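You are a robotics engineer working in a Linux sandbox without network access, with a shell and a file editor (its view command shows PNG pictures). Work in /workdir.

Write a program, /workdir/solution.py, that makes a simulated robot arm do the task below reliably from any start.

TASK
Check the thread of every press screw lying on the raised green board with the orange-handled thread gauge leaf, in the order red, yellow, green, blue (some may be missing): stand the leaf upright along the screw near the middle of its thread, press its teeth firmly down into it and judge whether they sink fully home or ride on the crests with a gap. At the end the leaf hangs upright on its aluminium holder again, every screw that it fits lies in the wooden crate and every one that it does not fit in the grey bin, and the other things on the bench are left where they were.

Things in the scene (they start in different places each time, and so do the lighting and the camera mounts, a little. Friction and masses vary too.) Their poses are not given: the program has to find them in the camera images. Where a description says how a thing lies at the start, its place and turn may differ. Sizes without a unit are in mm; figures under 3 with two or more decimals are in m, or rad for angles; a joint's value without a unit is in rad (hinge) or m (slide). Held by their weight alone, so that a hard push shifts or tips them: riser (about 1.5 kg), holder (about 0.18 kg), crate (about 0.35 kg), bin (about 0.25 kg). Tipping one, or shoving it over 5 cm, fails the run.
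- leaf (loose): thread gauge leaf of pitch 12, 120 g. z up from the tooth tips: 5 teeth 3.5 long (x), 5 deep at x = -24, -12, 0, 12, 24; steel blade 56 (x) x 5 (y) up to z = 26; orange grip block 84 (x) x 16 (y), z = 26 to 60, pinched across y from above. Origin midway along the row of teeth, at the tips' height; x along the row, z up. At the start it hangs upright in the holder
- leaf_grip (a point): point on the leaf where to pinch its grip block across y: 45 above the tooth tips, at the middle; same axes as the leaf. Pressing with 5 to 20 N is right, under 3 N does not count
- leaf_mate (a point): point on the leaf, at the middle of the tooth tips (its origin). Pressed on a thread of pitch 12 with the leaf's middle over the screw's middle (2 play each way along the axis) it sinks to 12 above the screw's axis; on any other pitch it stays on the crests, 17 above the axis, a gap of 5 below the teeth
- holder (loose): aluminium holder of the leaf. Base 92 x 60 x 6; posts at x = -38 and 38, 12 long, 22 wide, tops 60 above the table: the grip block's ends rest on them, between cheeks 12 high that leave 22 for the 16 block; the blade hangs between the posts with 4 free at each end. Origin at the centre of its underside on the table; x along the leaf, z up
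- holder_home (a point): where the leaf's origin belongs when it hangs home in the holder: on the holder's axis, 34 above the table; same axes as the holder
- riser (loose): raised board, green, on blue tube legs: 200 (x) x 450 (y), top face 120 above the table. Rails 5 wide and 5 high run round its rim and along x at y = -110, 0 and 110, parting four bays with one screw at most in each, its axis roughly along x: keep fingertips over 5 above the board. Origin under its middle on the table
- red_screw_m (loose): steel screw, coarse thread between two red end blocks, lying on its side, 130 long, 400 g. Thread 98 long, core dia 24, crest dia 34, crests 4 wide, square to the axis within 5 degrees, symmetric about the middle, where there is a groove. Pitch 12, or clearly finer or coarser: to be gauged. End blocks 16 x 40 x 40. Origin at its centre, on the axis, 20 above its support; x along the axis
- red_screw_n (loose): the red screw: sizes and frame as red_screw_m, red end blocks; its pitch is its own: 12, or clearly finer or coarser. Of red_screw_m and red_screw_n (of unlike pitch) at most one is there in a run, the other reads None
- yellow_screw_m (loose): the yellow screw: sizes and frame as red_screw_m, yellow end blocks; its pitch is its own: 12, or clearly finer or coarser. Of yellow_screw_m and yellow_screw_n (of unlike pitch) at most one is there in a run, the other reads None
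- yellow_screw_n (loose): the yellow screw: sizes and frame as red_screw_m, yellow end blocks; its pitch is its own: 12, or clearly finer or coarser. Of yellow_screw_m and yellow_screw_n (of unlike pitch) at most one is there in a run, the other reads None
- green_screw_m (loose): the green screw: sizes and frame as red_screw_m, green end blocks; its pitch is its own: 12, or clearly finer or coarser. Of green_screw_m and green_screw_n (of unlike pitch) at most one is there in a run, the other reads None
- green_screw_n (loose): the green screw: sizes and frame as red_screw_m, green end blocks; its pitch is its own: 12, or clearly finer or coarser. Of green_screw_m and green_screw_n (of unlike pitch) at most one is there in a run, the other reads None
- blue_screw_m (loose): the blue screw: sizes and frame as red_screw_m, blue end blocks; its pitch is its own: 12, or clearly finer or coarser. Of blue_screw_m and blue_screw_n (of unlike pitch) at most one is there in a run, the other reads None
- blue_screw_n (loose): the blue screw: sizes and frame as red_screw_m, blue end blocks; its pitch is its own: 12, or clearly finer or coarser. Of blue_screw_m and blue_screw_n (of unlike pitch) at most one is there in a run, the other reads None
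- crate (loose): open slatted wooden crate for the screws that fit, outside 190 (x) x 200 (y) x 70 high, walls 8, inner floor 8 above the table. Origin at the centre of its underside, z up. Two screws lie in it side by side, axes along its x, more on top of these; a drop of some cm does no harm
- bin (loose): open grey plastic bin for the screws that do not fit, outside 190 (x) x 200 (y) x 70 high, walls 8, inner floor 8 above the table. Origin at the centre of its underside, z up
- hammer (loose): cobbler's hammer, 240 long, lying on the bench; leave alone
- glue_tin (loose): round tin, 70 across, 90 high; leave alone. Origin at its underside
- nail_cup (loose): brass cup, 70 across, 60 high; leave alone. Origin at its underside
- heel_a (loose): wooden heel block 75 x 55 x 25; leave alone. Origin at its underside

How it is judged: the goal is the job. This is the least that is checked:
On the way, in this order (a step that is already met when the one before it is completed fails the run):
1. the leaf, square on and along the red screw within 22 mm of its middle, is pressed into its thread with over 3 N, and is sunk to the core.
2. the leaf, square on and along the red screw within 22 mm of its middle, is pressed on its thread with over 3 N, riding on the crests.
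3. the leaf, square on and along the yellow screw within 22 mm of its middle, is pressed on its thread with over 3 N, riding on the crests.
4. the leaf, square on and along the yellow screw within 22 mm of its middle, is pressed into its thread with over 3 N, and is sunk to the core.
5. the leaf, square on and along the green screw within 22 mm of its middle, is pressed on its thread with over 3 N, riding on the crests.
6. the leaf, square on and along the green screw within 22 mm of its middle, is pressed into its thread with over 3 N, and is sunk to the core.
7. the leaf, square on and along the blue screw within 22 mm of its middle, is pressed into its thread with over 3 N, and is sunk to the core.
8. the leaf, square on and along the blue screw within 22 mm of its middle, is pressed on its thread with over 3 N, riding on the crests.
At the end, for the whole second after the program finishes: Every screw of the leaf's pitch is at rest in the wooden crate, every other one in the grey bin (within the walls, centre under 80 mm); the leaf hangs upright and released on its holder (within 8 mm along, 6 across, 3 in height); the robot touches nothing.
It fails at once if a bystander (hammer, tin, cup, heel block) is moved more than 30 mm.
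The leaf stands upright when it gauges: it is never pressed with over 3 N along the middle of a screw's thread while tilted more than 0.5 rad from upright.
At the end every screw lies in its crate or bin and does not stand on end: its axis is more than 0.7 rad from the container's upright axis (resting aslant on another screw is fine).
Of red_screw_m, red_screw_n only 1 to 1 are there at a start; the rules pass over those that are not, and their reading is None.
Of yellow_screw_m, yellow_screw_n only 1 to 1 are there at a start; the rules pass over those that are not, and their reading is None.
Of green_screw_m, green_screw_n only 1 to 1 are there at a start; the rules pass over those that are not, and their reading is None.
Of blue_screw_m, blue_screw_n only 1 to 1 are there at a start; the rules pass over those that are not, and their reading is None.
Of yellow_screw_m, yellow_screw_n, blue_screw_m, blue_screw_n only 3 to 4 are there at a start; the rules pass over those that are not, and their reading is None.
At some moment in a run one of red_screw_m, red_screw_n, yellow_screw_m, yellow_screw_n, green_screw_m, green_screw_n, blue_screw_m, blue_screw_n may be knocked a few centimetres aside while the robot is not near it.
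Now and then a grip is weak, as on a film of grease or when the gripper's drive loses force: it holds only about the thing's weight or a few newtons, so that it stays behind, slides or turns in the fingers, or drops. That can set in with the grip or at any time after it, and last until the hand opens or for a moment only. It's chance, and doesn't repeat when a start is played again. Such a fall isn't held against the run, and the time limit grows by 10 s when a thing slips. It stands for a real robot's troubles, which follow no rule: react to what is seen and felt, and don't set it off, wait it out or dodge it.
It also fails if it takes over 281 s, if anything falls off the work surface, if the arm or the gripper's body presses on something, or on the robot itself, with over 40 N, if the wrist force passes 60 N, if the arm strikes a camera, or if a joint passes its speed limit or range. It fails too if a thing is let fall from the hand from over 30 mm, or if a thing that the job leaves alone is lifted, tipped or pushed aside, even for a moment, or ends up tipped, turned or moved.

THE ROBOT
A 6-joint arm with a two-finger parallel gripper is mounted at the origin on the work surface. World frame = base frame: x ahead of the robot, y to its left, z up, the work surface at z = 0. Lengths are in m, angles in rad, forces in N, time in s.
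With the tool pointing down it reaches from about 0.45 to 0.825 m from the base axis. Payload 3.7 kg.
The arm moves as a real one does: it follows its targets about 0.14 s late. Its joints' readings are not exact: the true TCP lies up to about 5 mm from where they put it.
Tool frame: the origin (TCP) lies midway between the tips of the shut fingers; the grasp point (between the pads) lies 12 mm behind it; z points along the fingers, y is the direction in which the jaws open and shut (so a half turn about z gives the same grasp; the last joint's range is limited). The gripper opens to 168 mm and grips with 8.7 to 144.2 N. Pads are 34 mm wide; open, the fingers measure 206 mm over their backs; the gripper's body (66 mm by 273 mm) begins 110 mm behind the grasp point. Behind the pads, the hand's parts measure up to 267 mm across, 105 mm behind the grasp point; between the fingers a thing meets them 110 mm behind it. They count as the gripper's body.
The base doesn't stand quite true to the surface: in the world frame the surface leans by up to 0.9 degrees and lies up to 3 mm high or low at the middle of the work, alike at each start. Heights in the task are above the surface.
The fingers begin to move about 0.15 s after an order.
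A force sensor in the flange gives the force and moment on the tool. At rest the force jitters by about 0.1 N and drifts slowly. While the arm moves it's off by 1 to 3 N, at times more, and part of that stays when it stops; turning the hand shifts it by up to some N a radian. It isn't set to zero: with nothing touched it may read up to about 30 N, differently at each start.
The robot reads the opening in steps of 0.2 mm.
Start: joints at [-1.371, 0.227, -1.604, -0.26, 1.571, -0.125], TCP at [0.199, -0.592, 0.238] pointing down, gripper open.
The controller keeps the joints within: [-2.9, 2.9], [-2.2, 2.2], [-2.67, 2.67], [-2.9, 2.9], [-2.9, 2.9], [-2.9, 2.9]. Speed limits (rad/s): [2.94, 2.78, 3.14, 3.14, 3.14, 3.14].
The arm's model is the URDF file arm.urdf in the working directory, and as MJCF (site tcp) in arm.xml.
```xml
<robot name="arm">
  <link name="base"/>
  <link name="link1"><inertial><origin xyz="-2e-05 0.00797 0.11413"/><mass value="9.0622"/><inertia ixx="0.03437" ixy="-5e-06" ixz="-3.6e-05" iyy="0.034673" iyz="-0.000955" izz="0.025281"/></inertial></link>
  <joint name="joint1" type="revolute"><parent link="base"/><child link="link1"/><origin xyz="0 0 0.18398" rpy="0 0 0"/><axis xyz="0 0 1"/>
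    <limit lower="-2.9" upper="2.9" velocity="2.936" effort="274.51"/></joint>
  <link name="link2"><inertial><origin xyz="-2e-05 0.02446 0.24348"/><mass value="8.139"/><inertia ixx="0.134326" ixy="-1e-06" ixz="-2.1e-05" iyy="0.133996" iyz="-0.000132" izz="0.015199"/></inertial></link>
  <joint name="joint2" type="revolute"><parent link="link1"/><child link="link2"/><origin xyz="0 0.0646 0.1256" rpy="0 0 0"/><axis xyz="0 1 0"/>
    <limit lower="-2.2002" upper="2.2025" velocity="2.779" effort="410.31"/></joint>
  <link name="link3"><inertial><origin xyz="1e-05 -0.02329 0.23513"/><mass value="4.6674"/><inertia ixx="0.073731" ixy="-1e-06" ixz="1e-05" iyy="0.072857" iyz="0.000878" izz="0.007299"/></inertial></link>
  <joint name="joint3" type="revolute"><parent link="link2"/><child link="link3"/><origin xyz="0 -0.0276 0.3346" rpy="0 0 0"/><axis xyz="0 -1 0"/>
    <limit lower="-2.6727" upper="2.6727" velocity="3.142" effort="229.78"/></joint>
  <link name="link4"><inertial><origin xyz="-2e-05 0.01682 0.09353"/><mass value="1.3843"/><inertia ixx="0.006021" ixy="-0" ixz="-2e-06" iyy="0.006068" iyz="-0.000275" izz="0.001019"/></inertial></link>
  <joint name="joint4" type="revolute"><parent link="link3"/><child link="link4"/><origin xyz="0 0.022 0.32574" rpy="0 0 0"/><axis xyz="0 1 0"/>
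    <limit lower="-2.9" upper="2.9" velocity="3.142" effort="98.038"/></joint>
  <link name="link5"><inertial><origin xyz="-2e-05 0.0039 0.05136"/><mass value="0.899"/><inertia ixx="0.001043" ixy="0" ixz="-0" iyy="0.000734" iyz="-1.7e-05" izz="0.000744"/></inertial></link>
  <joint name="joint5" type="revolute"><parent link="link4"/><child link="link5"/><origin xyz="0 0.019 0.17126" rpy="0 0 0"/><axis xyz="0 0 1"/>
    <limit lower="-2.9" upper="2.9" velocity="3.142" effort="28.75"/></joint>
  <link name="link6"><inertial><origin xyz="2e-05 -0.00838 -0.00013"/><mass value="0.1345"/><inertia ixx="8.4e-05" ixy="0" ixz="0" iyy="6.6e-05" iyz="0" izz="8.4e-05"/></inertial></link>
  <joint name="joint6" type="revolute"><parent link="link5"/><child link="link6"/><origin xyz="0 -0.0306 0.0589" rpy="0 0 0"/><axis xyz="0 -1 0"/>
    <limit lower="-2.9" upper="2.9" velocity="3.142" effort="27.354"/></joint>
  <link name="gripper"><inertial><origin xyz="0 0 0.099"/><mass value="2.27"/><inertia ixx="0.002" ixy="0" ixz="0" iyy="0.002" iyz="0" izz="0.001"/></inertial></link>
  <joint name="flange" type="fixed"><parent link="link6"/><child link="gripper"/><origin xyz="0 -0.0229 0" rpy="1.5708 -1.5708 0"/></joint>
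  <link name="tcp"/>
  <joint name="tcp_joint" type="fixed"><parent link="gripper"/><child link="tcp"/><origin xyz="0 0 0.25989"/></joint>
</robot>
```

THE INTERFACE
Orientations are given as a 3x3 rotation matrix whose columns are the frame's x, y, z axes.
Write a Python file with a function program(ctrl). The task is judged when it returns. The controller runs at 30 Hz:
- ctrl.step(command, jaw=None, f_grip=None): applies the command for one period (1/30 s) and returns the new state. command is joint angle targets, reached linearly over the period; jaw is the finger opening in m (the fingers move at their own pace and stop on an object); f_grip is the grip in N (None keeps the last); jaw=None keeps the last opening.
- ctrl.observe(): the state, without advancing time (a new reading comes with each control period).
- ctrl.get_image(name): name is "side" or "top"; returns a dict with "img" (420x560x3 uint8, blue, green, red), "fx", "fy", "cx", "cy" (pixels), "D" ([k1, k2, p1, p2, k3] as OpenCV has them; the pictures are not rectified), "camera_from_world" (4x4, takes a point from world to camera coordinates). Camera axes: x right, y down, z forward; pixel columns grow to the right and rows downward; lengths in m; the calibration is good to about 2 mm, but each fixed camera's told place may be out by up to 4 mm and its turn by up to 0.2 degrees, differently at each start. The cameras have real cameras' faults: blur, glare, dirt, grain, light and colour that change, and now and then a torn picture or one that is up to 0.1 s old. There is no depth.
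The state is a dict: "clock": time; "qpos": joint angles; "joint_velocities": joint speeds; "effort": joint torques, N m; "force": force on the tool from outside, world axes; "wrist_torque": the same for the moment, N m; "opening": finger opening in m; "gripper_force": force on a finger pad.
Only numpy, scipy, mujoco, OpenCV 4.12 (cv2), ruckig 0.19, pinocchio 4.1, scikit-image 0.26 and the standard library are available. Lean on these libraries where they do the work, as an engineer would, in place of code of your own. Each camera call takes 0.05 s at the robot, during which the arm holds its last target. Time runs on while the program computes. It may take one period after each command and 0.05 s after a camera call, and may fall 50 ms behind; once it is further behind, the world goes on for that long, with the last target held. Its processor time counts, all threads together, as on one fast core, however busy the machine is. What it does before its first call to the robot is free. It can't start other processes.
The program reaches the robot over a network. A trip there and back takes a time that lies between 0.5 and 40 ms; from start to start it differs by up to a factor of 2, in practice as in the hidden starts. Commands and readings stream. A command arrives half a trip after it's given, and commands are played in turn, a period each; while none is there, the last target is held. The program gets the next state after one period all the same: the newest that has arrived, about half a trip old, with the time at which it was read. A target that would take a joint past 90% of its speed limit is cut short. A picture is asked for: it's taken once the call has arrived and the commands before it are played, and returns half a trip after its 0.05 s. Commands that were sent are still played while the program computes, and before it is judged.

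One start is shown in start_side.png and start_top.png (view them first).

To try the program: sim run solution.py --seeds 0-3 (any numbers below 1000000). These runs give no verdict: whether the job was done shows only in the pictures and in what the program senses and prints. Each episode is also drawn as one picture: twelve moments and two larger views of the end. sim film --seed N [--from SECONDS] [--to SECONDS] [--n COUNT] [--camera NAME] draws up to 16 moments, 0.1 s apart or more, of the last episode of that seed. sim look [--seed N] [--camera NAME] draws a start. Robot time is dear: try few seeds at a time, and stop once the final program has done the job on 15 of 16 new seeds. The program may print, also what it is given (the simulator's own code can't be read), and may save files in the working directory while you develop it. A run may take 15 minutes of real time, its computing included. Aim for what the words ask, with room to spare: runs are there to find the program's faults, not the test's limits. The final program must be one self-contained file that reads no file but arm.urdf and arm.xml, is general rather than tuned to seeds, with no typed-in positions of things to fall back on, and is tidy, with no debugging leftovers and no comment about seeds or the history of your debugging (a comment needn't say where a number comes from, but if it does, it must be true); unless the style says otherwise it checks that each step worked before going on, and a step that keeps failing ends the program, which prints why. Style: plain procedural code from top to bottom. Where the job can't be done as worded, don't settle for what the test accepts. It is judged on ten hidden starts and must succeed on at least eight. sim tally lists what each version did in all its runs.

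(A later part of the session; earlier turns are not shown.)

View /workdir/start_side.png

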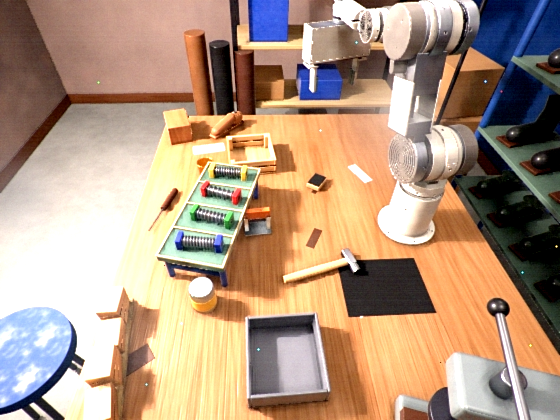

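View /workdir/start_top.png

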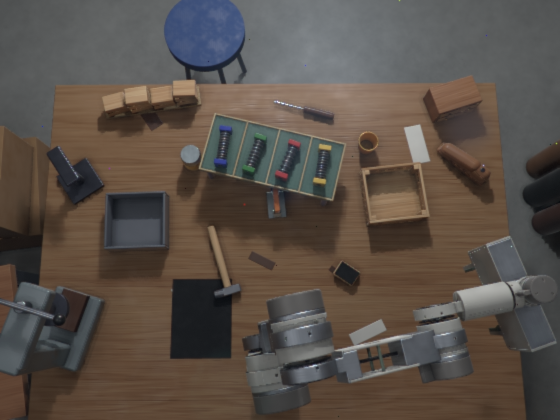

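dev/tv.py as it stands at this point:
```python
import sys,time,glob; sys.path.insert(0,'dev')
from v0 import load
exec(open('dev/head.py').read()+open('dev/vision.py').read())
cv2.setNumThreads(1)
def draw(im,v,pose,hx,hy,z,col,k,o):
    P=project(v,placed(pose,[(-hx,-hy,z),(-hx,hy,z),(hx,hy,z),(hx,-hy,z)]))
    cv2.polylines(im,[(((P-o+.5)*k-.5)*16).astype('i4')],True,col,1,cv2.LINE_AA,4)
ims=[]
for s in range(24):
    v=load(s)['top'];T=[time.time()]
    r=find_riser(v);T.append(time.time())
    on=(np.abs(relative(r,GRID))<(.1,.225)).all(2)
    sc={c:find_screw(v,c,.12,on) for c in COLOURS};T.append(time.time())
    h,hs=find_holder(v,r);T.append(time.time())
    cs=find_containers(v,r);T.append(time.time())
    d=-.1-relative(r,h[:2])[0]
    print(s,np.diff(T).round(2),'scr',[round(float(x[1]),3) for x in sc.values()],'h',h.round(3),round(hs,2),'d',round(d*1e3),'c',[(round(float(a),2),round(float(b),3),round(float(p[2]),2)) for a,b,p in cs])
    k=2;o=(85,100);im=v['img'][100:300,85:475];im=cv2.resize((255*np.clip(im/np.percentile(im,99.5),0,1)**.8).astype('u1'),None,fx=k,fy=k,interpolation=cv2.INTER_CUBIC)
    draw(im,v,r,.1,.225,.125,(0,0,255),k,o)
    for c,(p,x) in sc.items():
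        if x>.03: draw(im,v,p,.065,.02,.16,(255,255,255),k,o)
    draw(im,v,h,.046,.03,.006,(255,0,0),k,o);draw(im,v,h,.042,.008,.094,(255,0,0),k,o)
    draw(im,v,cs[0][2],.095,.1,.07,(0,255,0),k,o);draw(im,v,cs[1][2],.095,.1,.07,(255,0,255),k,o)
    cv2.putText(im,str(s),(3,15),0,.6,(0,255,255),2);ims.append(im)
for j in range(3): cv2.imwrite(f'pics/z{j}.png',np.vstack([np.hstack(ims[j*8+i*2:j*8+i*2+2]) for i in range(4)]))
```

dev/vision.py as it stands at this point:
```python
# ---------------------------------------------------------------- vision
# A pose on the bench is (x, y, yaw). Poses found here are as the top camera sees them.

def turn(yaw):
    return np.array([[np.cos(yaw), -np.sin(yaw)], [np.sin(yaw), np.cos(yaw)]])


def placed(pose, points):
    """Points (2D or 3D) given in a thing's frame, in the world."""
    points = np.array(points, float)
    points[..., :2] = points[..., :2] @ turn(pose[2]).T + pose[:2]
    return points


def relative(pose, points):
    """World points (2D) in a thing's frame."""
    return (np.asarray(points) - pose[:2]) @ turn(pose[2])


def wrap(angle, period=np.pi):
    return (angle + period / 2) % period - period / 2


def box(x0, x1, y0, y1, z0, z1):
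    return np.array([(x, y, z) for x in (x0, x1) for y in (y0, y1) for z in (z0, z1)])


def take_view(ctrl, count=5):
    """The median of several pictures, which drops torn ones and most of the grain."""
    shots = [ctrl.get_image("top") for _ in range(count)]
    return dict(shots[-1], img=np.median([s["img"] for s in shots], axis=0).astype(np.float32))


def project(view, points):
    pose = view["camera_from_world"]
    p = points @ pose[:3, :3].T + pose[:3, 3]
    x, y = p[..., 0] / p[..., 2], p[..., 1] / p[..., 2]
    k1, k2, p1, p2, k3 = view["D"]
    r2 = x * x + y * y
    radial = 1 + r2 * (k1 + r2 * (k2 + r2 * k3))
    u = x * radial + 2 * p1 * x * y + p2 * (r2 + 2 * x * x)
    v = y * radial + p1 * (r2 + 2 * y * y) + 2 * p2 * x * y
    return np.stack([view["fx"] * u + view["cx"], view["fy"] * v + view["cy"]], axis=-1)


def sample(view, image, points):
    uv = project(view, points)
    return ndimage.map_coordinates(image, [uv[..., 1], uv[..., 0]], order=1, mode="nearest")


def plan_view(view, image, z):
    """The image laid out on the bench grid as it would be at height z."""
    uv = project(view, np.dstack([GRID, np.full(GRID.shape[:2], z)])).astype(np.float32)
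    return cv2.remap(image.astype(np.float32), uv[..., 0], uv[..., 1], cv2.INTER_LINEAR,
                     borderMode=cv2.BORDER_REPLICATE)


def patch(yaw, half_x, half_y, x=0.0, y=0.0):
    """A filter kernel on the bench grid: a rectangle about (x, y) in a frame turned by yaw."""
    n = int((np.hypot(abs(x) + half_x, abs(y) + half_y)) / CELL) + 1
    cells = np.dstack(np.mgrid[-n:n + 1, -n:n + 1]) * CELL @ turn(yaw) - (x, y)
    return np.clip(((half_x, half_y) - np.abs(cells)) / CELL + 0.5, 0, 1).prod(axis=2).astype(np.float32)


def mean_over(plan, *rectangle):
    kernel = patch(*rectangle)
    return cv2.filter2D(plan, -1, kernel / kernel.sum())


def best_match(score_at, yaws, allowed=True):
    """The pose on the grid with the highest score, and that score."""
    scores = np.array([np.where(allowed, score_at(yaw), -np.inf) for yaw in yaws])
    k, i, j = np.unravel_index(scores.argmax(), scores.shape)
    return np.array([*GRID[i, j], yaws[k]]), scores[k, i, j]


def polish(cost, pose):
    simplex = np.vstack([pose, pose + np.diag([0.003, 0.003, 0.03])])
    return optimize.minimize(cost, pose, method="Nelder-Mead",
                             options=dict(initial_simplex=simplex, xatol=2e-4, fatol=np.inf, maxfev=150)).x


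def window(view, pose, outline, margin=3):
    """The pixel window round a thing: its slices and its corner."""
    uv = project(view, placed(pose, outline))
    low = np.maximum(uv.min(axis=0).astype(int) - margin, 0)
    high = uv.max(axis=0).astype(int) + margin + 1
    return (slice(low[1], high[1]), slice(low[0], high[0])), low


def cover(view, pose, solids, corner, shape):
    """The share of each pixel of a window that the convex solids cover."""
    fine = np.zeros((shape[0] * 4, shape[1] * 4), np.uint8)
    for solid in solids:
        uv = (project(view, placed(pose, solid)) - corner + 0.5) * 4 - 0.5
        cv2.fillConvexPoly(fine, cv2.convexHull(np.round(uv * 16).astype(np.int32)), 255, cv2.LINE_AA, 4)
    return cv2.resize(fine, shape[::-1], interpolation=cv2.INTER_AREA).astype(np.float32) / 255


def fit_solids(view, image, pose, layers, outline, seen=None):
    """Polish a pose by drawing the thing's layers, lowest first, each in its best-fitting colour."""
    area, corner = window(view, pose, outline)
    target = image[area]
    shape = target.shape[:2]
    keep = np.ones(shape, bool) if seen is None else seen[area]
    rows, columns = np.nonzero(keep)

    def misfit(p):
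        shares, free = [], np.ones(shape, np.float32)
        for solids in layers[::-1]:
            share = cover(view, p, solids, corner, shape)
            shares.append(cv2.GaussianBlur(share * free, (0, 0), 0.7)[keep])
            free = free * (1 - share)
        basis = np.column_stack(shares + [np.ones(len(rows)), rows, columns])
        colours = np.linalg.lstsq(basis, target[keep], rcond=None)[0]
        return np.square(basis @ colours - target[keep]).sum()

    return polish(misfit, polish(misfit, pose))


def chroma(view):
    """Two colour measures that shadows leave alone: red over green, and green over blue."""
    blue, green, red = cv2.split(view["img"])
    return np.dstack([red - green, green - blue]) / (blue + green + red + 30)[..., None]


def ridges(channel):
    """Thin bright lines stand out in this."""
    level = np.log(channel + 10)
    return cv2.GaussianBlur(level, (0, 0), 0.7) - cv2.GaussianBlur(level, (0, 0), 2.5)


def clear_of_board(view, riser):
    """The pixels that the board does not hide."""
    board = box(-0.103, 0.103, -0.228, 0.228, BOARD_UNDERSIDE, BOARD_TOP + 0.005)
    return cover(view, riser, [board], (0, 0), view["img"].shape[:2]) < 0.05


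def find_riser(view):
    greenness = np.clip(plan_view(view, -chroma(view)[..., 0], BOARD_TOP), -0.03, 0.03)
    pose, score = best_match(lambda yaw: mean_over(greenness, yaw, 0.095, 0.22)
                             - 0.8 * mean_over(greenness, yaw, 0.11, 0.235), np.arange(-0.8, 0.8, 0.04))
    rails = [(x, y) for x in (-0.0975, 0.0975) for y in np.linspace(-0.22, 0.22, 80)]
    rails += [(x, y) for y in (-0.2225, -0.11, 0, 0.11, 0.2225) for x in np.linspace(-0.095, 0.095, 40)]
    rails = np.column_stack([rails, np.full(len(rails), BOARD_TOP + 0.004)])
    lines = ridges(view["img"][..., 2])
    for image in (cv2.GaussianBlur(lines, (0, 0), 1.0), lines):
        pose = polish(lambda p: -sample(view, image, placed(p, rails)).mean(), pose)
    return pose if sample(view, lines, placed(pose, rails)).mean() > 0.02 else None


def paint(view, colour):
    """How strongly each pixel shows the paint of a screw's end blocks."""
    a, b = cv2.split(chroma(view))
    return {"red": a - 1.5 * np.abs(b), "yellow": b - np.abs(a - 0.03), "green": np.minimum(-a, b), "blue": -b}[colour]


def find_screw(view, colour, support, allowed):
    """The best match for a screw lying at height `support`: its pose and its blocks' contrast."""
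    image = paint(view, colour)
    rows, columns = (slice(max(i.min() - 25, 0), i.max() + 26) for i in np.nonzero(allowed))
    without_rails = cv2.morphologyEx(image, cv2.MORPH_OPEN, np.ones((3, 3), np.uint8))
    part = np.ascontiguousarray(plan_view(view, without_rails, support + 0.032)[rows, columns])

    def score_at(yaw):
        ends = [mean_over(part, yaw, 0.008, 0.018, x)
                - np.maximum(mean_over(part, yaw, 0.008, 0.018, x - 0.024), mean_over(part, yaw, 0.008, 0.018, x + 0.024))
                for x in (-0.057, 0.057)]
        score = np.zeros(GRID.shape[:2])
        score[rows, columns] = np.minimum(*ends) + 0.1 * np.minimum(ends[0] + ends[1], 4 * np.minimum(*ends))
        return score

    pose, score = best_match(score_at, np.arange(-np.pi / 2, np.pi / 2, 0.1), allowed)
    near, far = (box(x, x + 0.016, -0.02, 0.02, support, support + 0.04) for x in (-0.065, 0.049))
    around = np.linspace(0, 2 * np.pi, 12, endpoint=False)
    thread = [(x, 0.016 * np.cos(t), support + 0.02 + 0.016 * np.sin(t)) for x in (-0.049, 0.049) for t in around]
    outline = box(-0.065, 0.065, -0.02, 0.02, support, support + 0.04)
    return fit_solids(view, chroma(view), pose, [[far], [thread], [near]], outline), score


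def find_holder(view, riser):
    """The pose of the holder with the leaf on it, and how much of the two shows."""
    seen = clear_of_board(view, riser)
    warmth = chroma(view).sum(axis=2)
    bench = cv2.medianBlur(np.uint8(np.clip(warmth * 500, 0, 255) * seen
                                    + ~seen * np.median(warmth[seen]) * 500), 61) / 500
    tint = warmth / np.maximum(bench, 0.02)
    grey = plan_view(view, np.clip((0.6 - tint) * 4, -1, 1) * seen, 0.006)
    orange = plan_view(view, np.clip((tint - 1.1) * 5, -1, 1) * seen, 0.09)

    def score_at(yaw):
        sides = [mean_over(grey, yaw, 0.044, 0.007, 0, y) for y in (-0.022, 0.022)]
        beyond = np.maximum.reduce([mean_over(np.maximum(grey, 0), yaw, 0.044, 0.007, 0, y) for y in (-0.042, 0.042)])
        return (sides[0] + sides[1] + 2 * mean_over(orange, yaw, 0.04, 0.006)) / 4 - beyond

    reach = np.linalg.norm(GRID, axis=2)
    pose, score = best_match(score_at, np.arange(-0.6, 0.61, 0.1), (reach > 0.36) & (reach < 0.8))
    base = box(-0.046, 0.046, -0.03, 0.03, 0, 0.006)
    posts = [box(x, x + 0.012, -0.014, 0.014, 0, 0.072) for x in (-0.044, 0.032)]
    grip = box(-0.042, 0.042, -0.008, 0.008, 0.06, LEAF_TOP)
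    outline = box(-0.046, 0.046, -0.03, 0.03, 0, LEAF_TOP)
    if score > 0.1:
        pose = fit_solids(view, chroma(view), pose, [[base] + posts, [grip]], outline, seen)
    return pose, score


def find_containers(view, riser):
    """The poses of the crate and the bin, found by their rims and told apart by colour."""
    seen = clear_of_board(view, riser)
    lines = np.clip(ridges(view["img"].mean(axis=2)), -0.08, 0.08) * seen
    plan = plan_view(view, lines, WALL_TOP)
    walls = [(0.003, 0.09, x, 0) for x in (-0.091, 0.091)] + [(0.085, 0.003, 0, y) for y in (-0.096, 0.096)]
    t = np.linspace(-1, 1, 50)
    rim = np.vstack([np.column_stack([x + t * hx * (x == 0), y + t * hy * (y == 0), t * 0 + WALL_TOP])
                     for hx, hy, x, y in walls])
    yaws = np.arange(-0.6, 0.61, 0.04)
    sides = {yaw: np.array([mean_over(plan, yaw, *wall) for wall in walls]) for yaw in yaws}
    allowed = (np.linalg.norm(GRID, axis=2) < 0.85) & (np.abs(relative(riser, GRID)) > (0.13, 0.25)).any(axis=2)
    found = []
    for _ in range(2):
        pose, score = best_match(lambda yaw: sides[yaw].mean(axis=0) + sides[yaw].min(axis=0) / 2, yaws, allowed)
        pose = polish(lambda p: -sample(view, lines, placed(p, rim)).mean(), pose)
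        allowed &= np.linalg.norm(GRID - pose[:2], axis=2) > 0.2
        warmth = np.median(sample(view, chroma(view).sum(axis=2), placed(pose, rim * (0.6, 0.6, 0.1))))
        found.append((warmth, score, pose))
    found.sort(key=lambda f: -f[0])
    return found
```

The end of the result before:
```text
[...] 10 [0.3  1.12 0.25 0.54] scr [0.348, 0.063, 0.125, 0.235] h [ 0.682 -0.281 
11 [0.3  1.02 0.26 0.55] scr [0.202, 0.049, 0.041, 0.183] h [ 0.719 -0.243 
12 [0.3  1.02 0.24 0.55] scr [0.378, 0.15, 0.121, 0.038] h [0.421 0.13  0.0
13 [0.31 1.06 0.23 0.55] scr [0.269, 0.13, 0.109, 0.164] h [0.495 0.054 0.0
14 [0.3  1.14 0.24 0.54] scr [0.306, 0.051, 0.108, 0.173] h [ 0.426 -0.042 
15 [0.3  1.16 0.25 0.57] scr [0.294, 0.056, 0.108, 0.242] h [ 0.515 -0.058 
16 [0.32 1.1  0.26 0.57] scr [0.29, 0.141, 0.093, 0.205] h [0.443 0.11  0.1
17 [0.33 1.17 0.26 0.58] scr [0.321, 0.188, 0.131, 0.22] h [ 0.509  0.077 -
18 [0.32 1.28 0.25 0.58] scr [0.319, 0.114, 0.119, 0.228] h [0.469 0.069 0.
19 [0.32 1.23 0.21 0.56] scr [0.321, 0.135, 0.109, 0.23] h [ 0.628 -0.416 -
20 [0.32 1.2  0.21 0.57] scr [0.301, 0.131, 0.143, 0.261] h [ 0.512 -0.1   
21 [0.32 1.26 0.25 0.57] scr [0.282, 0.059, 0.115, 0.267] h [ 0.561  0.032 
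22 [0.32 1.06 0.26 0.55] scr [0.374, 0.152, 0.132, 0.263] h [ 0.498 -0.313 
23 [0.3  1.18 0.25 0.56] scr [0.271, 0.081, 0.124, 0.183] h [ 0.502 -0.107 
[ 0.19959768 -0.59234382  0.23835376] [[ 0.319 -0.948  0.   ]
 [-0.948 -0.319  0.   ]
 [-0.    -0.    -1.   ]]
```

```bash
cd /workdir; python - <<'E'
s=open('dev/vision.py').read()
s=s.replace('b - np.abs(a - 0.03)','b + np.minimum(a, 0)').replace('np.ones((3, 3), np.uint8)','np.ones((4, 4), np.uint8)')
s=s.replace("cv2.morphologyEx(image, cv2.MORPH_OPEN, np.ones((4, 4), np.uint8))","ndimage.grey_opening(image, size=(4, 4))")
s=s.replace('"green": np.minimum(-a, b)','"green": b - a - np.abs(a + b) / 2')
s=s.replace('def find_screw(view, colour, support, allowed)','def find_screw(view, colour, support, allowed, yaws)').replace('np.arange(-np.pi / 2, np.pi / 2, 0.1), allowed','yaws, allowed')
open('dev/vision.py','w').write(s)
s=open('dev/tv.py').read()
s=s.replace('.12,on)','.12,on,r[2]+np.arange(-.5,.51,.1))').replace('(.1,.225)','(.05,.2)')
open('dev/tv.py','w').write(s)
E
OMP_NUM_THREADS=1 python dev/tv.py | cut -c1-62
cat > dev/e1.py <<'E'
def probe(direction, dist, speed, limit, pr=True):
    f0=steady_force(0.3); p0=arm.position.copy(); direction=np.array(direction,float); rec=[]
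    for k in range(int(dist/speed/DT)):
        command(p0+direction*speed*DT*(k+1),arm.yaw,arm.pitch)
        f=arm.state['force']-f0; rec.append((arm.position@direction*1e3,tcp()@direction*1e3,*f))
        if -f@direction>limit: break
    for k in range(14):
        hold(); f=arm.state['force']-f0; rec.append((arm.position@direction*1e3,tcp()@direction*1e3,*f))
    print(np.array(rec[-24:]).round(2)); print('free noise',np.abs(np.array(rec[:-24])[:,2:]).max(0))
def program(ctrl):
    np.set_printoptions(suppress=True,precision=4,linewidth=150)
    connect(ctrl); v=take_view(ctrl); r=find_riser(v); h,_=find_holder(v,r)
    on=(np.abs(relative(r,GRID))<(.05,.2)).all(2)
    s,_=find_screw(v,'red',.12,on,r[2]+np.arange(-.5,.51,.1))
    swing((*s[:2],.23),s[2]+np.pi/2*0)
    t=arm.state['clock']; print(set_jaw(0.0,30),arm.state['clock']-t)
    b=placed(s,(.057,0)); move((*b,.175)); hold(.3)
    probe((0,0,-1),.025,.008,4)
    zb=tcp()[2]; print('block top',zb)
    move((*s[:2],.2)); set_jaw(.07); move((*s[:2],zb-.03)); hold(.4)
    f0=steady_force(); rec=[]
    for k in range(40):
        hold(jaw=0,grip=40); rec.append((arm.state['opening']*1e3,arm.state['gripper_force'],*(arm.state['force']-f0)))
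    print(np.array(rec).round(2)[:26])
    set_jaw(.05); move((*s[:2],.22)); 
    swing((.2,-.55,.24),-1.2); v=take_view(ctrl); s2,_=find_screw(v,'red',.12,on,r[2]+np.arange(-.5,.51,.1)); print(s,s2)
    off=s[:2]-s2[:2]
    g=placed(h,(-.025,0))+off
    swing((*g,.22),h[2]); move((*g,zb-.16+.105)); set_jaw(.04); move((*g,zb-.16+.076),speed=.03)
    print('leaf',set_jaw(0,100),arm.state['gripper_force'])
    probe((0,0,-1),.006,.004,3)
    probe((0,0,1),.025,.006,5)
    move((*g,zb-.16+.077),speed=.03); set_jaw(.04); move((*g,.2))
E
cat dev/{head,vision,motion,e1,log}.py > dev/x.py; sim run dev/x.py --seeds 13
```

```text
0 [0.3  0.49 0.24 0.55] scr [0.192, 0.096, 0.25, 0.255] h [ 0.
1 [0.3  0.47 0.24 0.54] scr [0.328, 0.173, 0.261, 0.247] h [ 0
2 [0.29 0.48 0.2  0.54] scr [0.337, 0.157, 0.158, 0.265] h [ 0
3 [0.3  0.49 0.24 0.54] scr [0.276, 0.162, 0.221, 0.238] h [0.
4 [0.3  0.52 0.24 0.56] scr [0.333, 0.007, 0.216, 0.23] h [ 0.
5 [0.31 0.48 0.24 0.56] scr [0.319, 0.18, 0.191, 0.227] h [0.5
6 [0.31 0.47 0.26 0.56] scr [0.312, 0.133, 0.231, 0.241] h [0.
7 [0.31 0.5  0.24 0.54] scr [0.315, 0.162, 0.246, 0.238] h [0.
8 [0.3  0.48 0.25 0.56] scr [0.312, 0.008, 0.204, 0.213] h [0.
9 [0.32 0.48 0.25 0.57] scr [0.283, 0.128, 0.216, 0.149] h [ 0
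10 [0.31 0.52 0.25 0.56] scr [0.336, 0.011, 0.227, 0.212] h [ 
11 [0.31 0.45 0.27 0.55] scr [0.18, 0.051, 0.043, 0.17] h [ 0.
12 [0.31 0.47 0.24 0.55] scr [0.363, 0.149, 0.252, 0.012] h [0
13 [0.32 0.49 0.24 0.55] scr [0.262, 0.15, 0.199, 0.153] h [0.
14 [0.29 0.51 0.24 0.54] scr [0.289, 0.008, 0.189, 0.156] h [ 
15 [0.3  0.49 0.24 0.55] scr [0.275, 0.008, 0.214, 0.23] h [ 0
16 [0.31 0.48 0.24 0.54] scr [0.27, 0.113, 0.179, 0.201] h [0.
17 [0.3  0.5  0.25 0.55] scr [0.301, 0.179, 0.239, 0.206] h [ 
18 [0.31 0.53 0.23 0.52] scr [0.306, 0.077, 0.232, 0.206] h [0
19 [0.28 0.5  0.19 0.53] scr [0.299, 0.151, 0.202, 0.215] h [ 
20 [0.29 0.5  0.19 0.53] scr [0.289, 0.112, 0.258, 0.242] h [ 
21 [0.3  0.57 0.24 0.55] scr [0.27, 0.01, 0.231, 0.245] h [ 0.
22 [0.29 0.46 0.25 0.54] scr [0.362, 0.163, 0.252, 0.255] h [ 
23 [0.31 0.53 0.24 0.54] scr [0.247, 0.094, 0.227, 0.162] h [ 
seed 13: stopped at 21.87 s: the program stopped with an error, or used up its computing time (21.87 s, 0.83 s of it while the program computed)
  peaks (forces smoothed over 0.04 s; joint_speed as a share of its limit): {'wrist_N': 11.2, 'joint_speed': 0.37}
  printed:
    Traceback (most recent call last):
      File "/workdir/dev/x.py", line 399, in program
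        try: _program(W())
             ~~~~~~~~^^^^^
      File "/workdir/dev/x.py", line 382, in program
        probe((0,0,-1),.006,.004,3)
        ~~~~~^^^^^^^^^^^^^^^^^^^^^^
      File "/workdir/dev/x.py", line 360, in probe
        print(np.array(rec[-24:]).round(2)); print('free noise',np.abs(np.array(rec[:-24])[:,2:]).max(0))
                                                                       ~~~~~~~~~~~~~~~~~~~^^^^^^
    IndexError: too many indices for array: array is 1-dimensional, but 2 were indexed
    0.000448 1.4332999999999996
    [[-157.67 -158.66   -0.1     0.6     0.7 ]
     [-157.4  -158.39    0.19    0.15    0.71]
     [-157.13 -158.13    0.01    0.21    0.66]
     [-156.87 -157.86    0.14    0.08    0.71]
     [-156.6  -157.59    0.02   -0.21    0.59]
     [-156.33 -157.33   -0.08    0.18    0.58]
     [-156.07 -157.06   -0.03   -0.25    0.35]
     [-155.8  -156.79   -0.38   -0.43    0.98]
     [-155.53 -156.54   -0.67    0.01    3.8 ]
     [-155.27 -156.5    -3.34    0.73    8.48]
     [-155.27 -156.52   -3.37    0.42    7.5 ]
     [-155.27 -156.5    -3.75    1.09    9.49]
     [-155.27 -156.5    -3.69    0.88   10.54]
     [-155.27 -156.5    -3.96    1.75   10.06]
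     [-155.27 -156.5    -4.12    1.4    10.09]
     [-155.27 -156.5    -3.86    1.25    9.67]
     [-155.27 -156.5    -3.93    1.16    9.95]
     [-155.27 -156.5    -3.87    1.14   10.29]
     [-155.27 -156.5    -3.92    1.24    9.92]
     [-155.27 -156.5    -3.83    1.08    9.75]
     [-155.27 -156.5    -3.55    1.15    9.83]
     [-155.27 -156.5    -3.65    1.23   10.27]
     [-155.27 -156.5    -3.9     1.04   10.05]
     [-155.27 -156.5    -3.79    1.09   10.26]]
    free noise [0.8107 0.7706 1.2451]
    block top 0.15650359721888657
    [[69.89  0.   -0.02  0.05 -0.  ]
     [69.89  0.    0.18  0.   -0.23]
     [69.89  0.    0.12  0.07 -0.02]
     [69.89  0.    0.05 -0.08  0.36]
     [69.44  0.   -0.05  0.37  0.43]
     [66.53  0.    0.06  0.29 -0.08]
     [62.72  0.    0.1   0.2   0.37]
     [58.02  0.   -0.16  0.22 -0.05]
     [53.09  0.    0.02 -0.43  0.03]
     [47.94  0.   -0.37  0.15  0.53]
     [43.01  0.   -0.52  0.07 -0.15]
     [37.86  0.   -0.31 -0.14  0.3 ]
     [33.15 42.53 -1.12 -1.14  0.17]
     [32.93 40.   -0.89 -0.64  1.03]
     [32.93 40.   -0.74 -0.77  1.  ]
     [32.93 40.   -0.82 -0.63  0.92]
     [32.93 40.   -1.24 -0.63  0.69]
     [32.93 40.   -1.05 -0.57  0.56]
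     [32.93 40.   -1.2  -0.77  0.81]
     [32.93 40.   -1.63 -0.91  0.94]
     [32.93 40.   -1.29 -0.3   0.63]
     [32.93 40.   -1.19 -0.42  1.05]
     [32.93 40.   -1.13 -0.77  0.98]
     [32.93 40.   -1.   -0.42  0.82]
     [32.93 40.   -1.58 -0.84  1.97]
     [32.93 40.   -2.11 -0.35  2.36]]
    [ 0.6108 -0.0105 -0.274 ] [ 0.609  -0.01   -0.2781]
    leaf 0.01568 99.9457311630249
    [[-72.37 -72.74   0.25  -0.23   0.41]
     [-72.24 -72.74   0.17   0.02   0.68]
     [-72.1  -72.73  -0.72  -0.18   1.13]
     [-71.97 -72.72  -2.23   0.12   3.73]
     [-71.97 -72.72  -2.22  -0.09   4.92]
     [-71.97 -72.71  -3.23   0.2    7.14]
     [-71.97 -72.7   -3.03   0.08   8.64]
     [-71.97 -72.69  -3.45  -0.15   9.67]
     [-71.97 -72.69  -3.35   0.38  10.19]
     [-71.97 -72.69  -3.49  -0.1    9.52]
     [-71.97 -72.69  -4.     0.18   9.77]
     [-71.97 -72.69  -3.69   0.36   9.67]
     [-71.97 -72.69  -3.8   -0.03   9.77]
     [-71.97 -72.69  -3.59  -0.16   9.45]
     [-71.97 -72.69  -3.91   0.37   9.76]
     [-71.97 -72.69  -3.63  -0.15   9.71]
     [-71.97 -72.69  -3.72   0.08   9.93]
     [-71.97 -72.69  -3.76   0.03   9.69]]
    log data/run_67518.pkl
seed 13 drawn, picture: /workdir/pics/film_27_13.png
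1 run
```

```bash
cd /workdir; python - <<'E'
s=open('dev/e1.py').read()
s=s.replace("; print('free noise',np.abs(np.array(rec[:-24])[:,2:]).max(0))","; print(arm.state['wrist_torque']-m0)").replace("p0=arm","m0=arm.state['wrist_torque']; p0=arm").replace('rec[-24:]','rec[-22:-8]').replace("    print(np.array(rec).round(2)[:26])\n","")
s=s.replace("    move((*g,zb-.16+.077),speed=.03);","    move((*g,zb-.16+.077),speed=.03); probe((-np.cos(h[2]),-np.sin(h[2]),0),.03,.02,10); probe((np.cos(h[2]),np.sin(h[2]),0),.034,.02,10);")
open('dev/e1.py','w').write(s)
E
cat dev/{head,vision,motion,e1,log}.py > dev/x.py; sim run dev/x.py --seeds 13; sim tally
```

```text
seed 13: ran (30.31 s, 0.77 s of it while the program computed)
  peaks (forces smoothed over 0.04 s; joint_speed as a share of its limit): {'wrist_N': 11.52, 'joint_speed': 0.38}
  printed:
    0.000448 1.4333999999999998
    [[-157.13 -158.12    0.3     0.02    0.52]
     [-156.87 -157.86    0.16    0.12    0.57]
     [-156.6  -157.59    0.12   -0.01    1.22]
     [-156.33 -157.33    0.     -0.38    0.42]
     [-156.07 -157.06    0.1     0.08    0.78]
     [-155.8  -156.79   -0.01   -0.29    0.62]
     [-155.53 -156.54   -0.8    -0.26    3.64]
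     [-155.27 -156.5    -3.85    0.58    8.76]
     [-155.27 -156.52   -3.15    0.62    7.58]
     [-155.27 -156.5    -3.72    1.05    9.85]
     [-155.27 -156.5    -3.89    0.67   10.24]
     [-155.27 -156.5    -3.96    1.18    9.85]
     [-155.27 -156.5    -3.56    1.11   10.24]
     [-155.27 -156.5    -3.92    1.09   10.07]]
    [ 0.2015  1.2559 -0.0178]
    block top 0.15650518673951247
    [ 0.6108 -0.0105 -0.274 ] [ 0.6089 -0.0101 -0.2796]
    leaf 0.01568 99.95084881782532
    [[-72.37 -72.75  -0.11   0.08   0.3 ]
     [-72.24 -72.74  -0.17   0.08   0.26]
     [-72.11 -72.74  -0.65  -0.17   1.27]
     [-71.97 -72.73  -1.99   0.13   4.08]
     [-71.97 -72.72  -2.55  -0.03   5.1 ]
     [-71.97 -72.71  -3.4    0.28   7.39]
     [-71.97 -72.71  -3.41   0.06   9.04]
     [-71.97 -72.7   -4.15   0.34  10.19]
     [-71.97 -72.7   -3.62   0.21  10.21]
     [-71.97 -72.7   -3.73  -0.05   9.98]]
    [0.0465 1.231  0.0199]
    [[72.17 72.7  -0.06  0.14  0.26]
     [72.37 72.7   0.22 -0.02  0.02]
     [72.57 72.7  -0.21  0.22  0.02]
     [72.77 72.7  -0.14 -0.18  0.16]
     [72.97 72.7   1.26  0.19 -1.09]
     [73.17 72.72  5.28  0.17 -4.66]
     [73.37 72.72  5.14 -0.26 -5.62]
     [73.37 72.73  5.5  -0.34 -5.93]
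     [73.37 72.74  4.89 -0.09 -7.84]
     [73.37 72.74  4.6  -0.01 -8.2 ]
     [73.37 72.75  4.23 -0.17 -9.05]
     [73.37 72.76  4.03 -0.25 -9.09]
     [73.37 72.76  4.18 -0.4  -9.73]]
    [-0.0295 -1.2012 -0.0062]
    [[-448.06 -450.54    0.93   -0.27   -0.03]
     [-447.39 -449.87    1.35    0.05   -0.22]
     [-446.72 -449.21    0.35    0.07   -0.37]
     [-446.06 -448.54    0.9    -0.26   -0.5 ]
     [-445.39 -447.87    1.12    0.2    -0.43]
     [-444.72 -447.2     0.77   -0.08   -0.68]
     [-444.06 -446.54    0.62   -0.43   -0.45]
     [-443.39 -445.87    0.27    0.23   -0.61]
     [-443.39 -445.2     0.53   -0.35   -0.35]
     [-443.39 -444.57   -0.16    0.23   -0.16]
     [-443.39 -444.06    0.37   -0.38   -0.64]
     [-443.39 -443.75   -0.01   -0.31   -0.91]
     [-443.39 -443.61    0.2     0.47   -0.76]
     [-443.39 -443.59    0.59    0.17   -0.62]]
    [-0.025  -0.0884 -0.003 ]
    [[472.72 470.24  -1.62  -0.15   0.53]
     [473.39 470.91  -1.92  -0.52   0.11]
     [474.06 471.58  -1.88   0.39   0.67]
     [474.72 472.24  -1.67   0.25   0.97]
     [475.39 472.91  -1.54  -0.07   0.7 ]
     [476.06 473.58  -1.46   0.03   1.06]
     [476.72 474.24  -1.34  -0.13   0.24]
     [477.39 474.91  -1.35  -0.21   0.54]
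     [477.39 475.58  -1.12  -0.48   0.24]
     [477.39 476.22  -0.98  -0.12   0.02]
     [477.39 476.72  -0.93  -0.02   0.7 ]
     [477.39 477.03  -0.92  -0.09   0.43]
     [477.39 477.17  -1.36   0.14   0.44]
     [477.39 477.2   -1.36  -0.6    0.84]]
    [-0.0166  0.2769 -0.01  ]
    log data/run_67518.pkl
seed 13 drawn, picture: /workdir/pics/film_28_13.png
1 run
version 1, dev/cap.py: 26 runs, on seeds 0-23; peak wrist force 0 N, highest fall 0 mm, largest shift of a thing to be left alone 0 mm
version 2, dev/x.py: 1 runs, on seeds 13; peak wrist force 11 N, highest fall 0 mm, largest shift of a thing to be left alone 0 mm
version 3, dev/x.py: 1 runs, on seeds 13; peak wrist force 12 N, highest fall 0 mm, largest shift of a thing to be left alone 0 mm
The program as it stands hasn't run.
```

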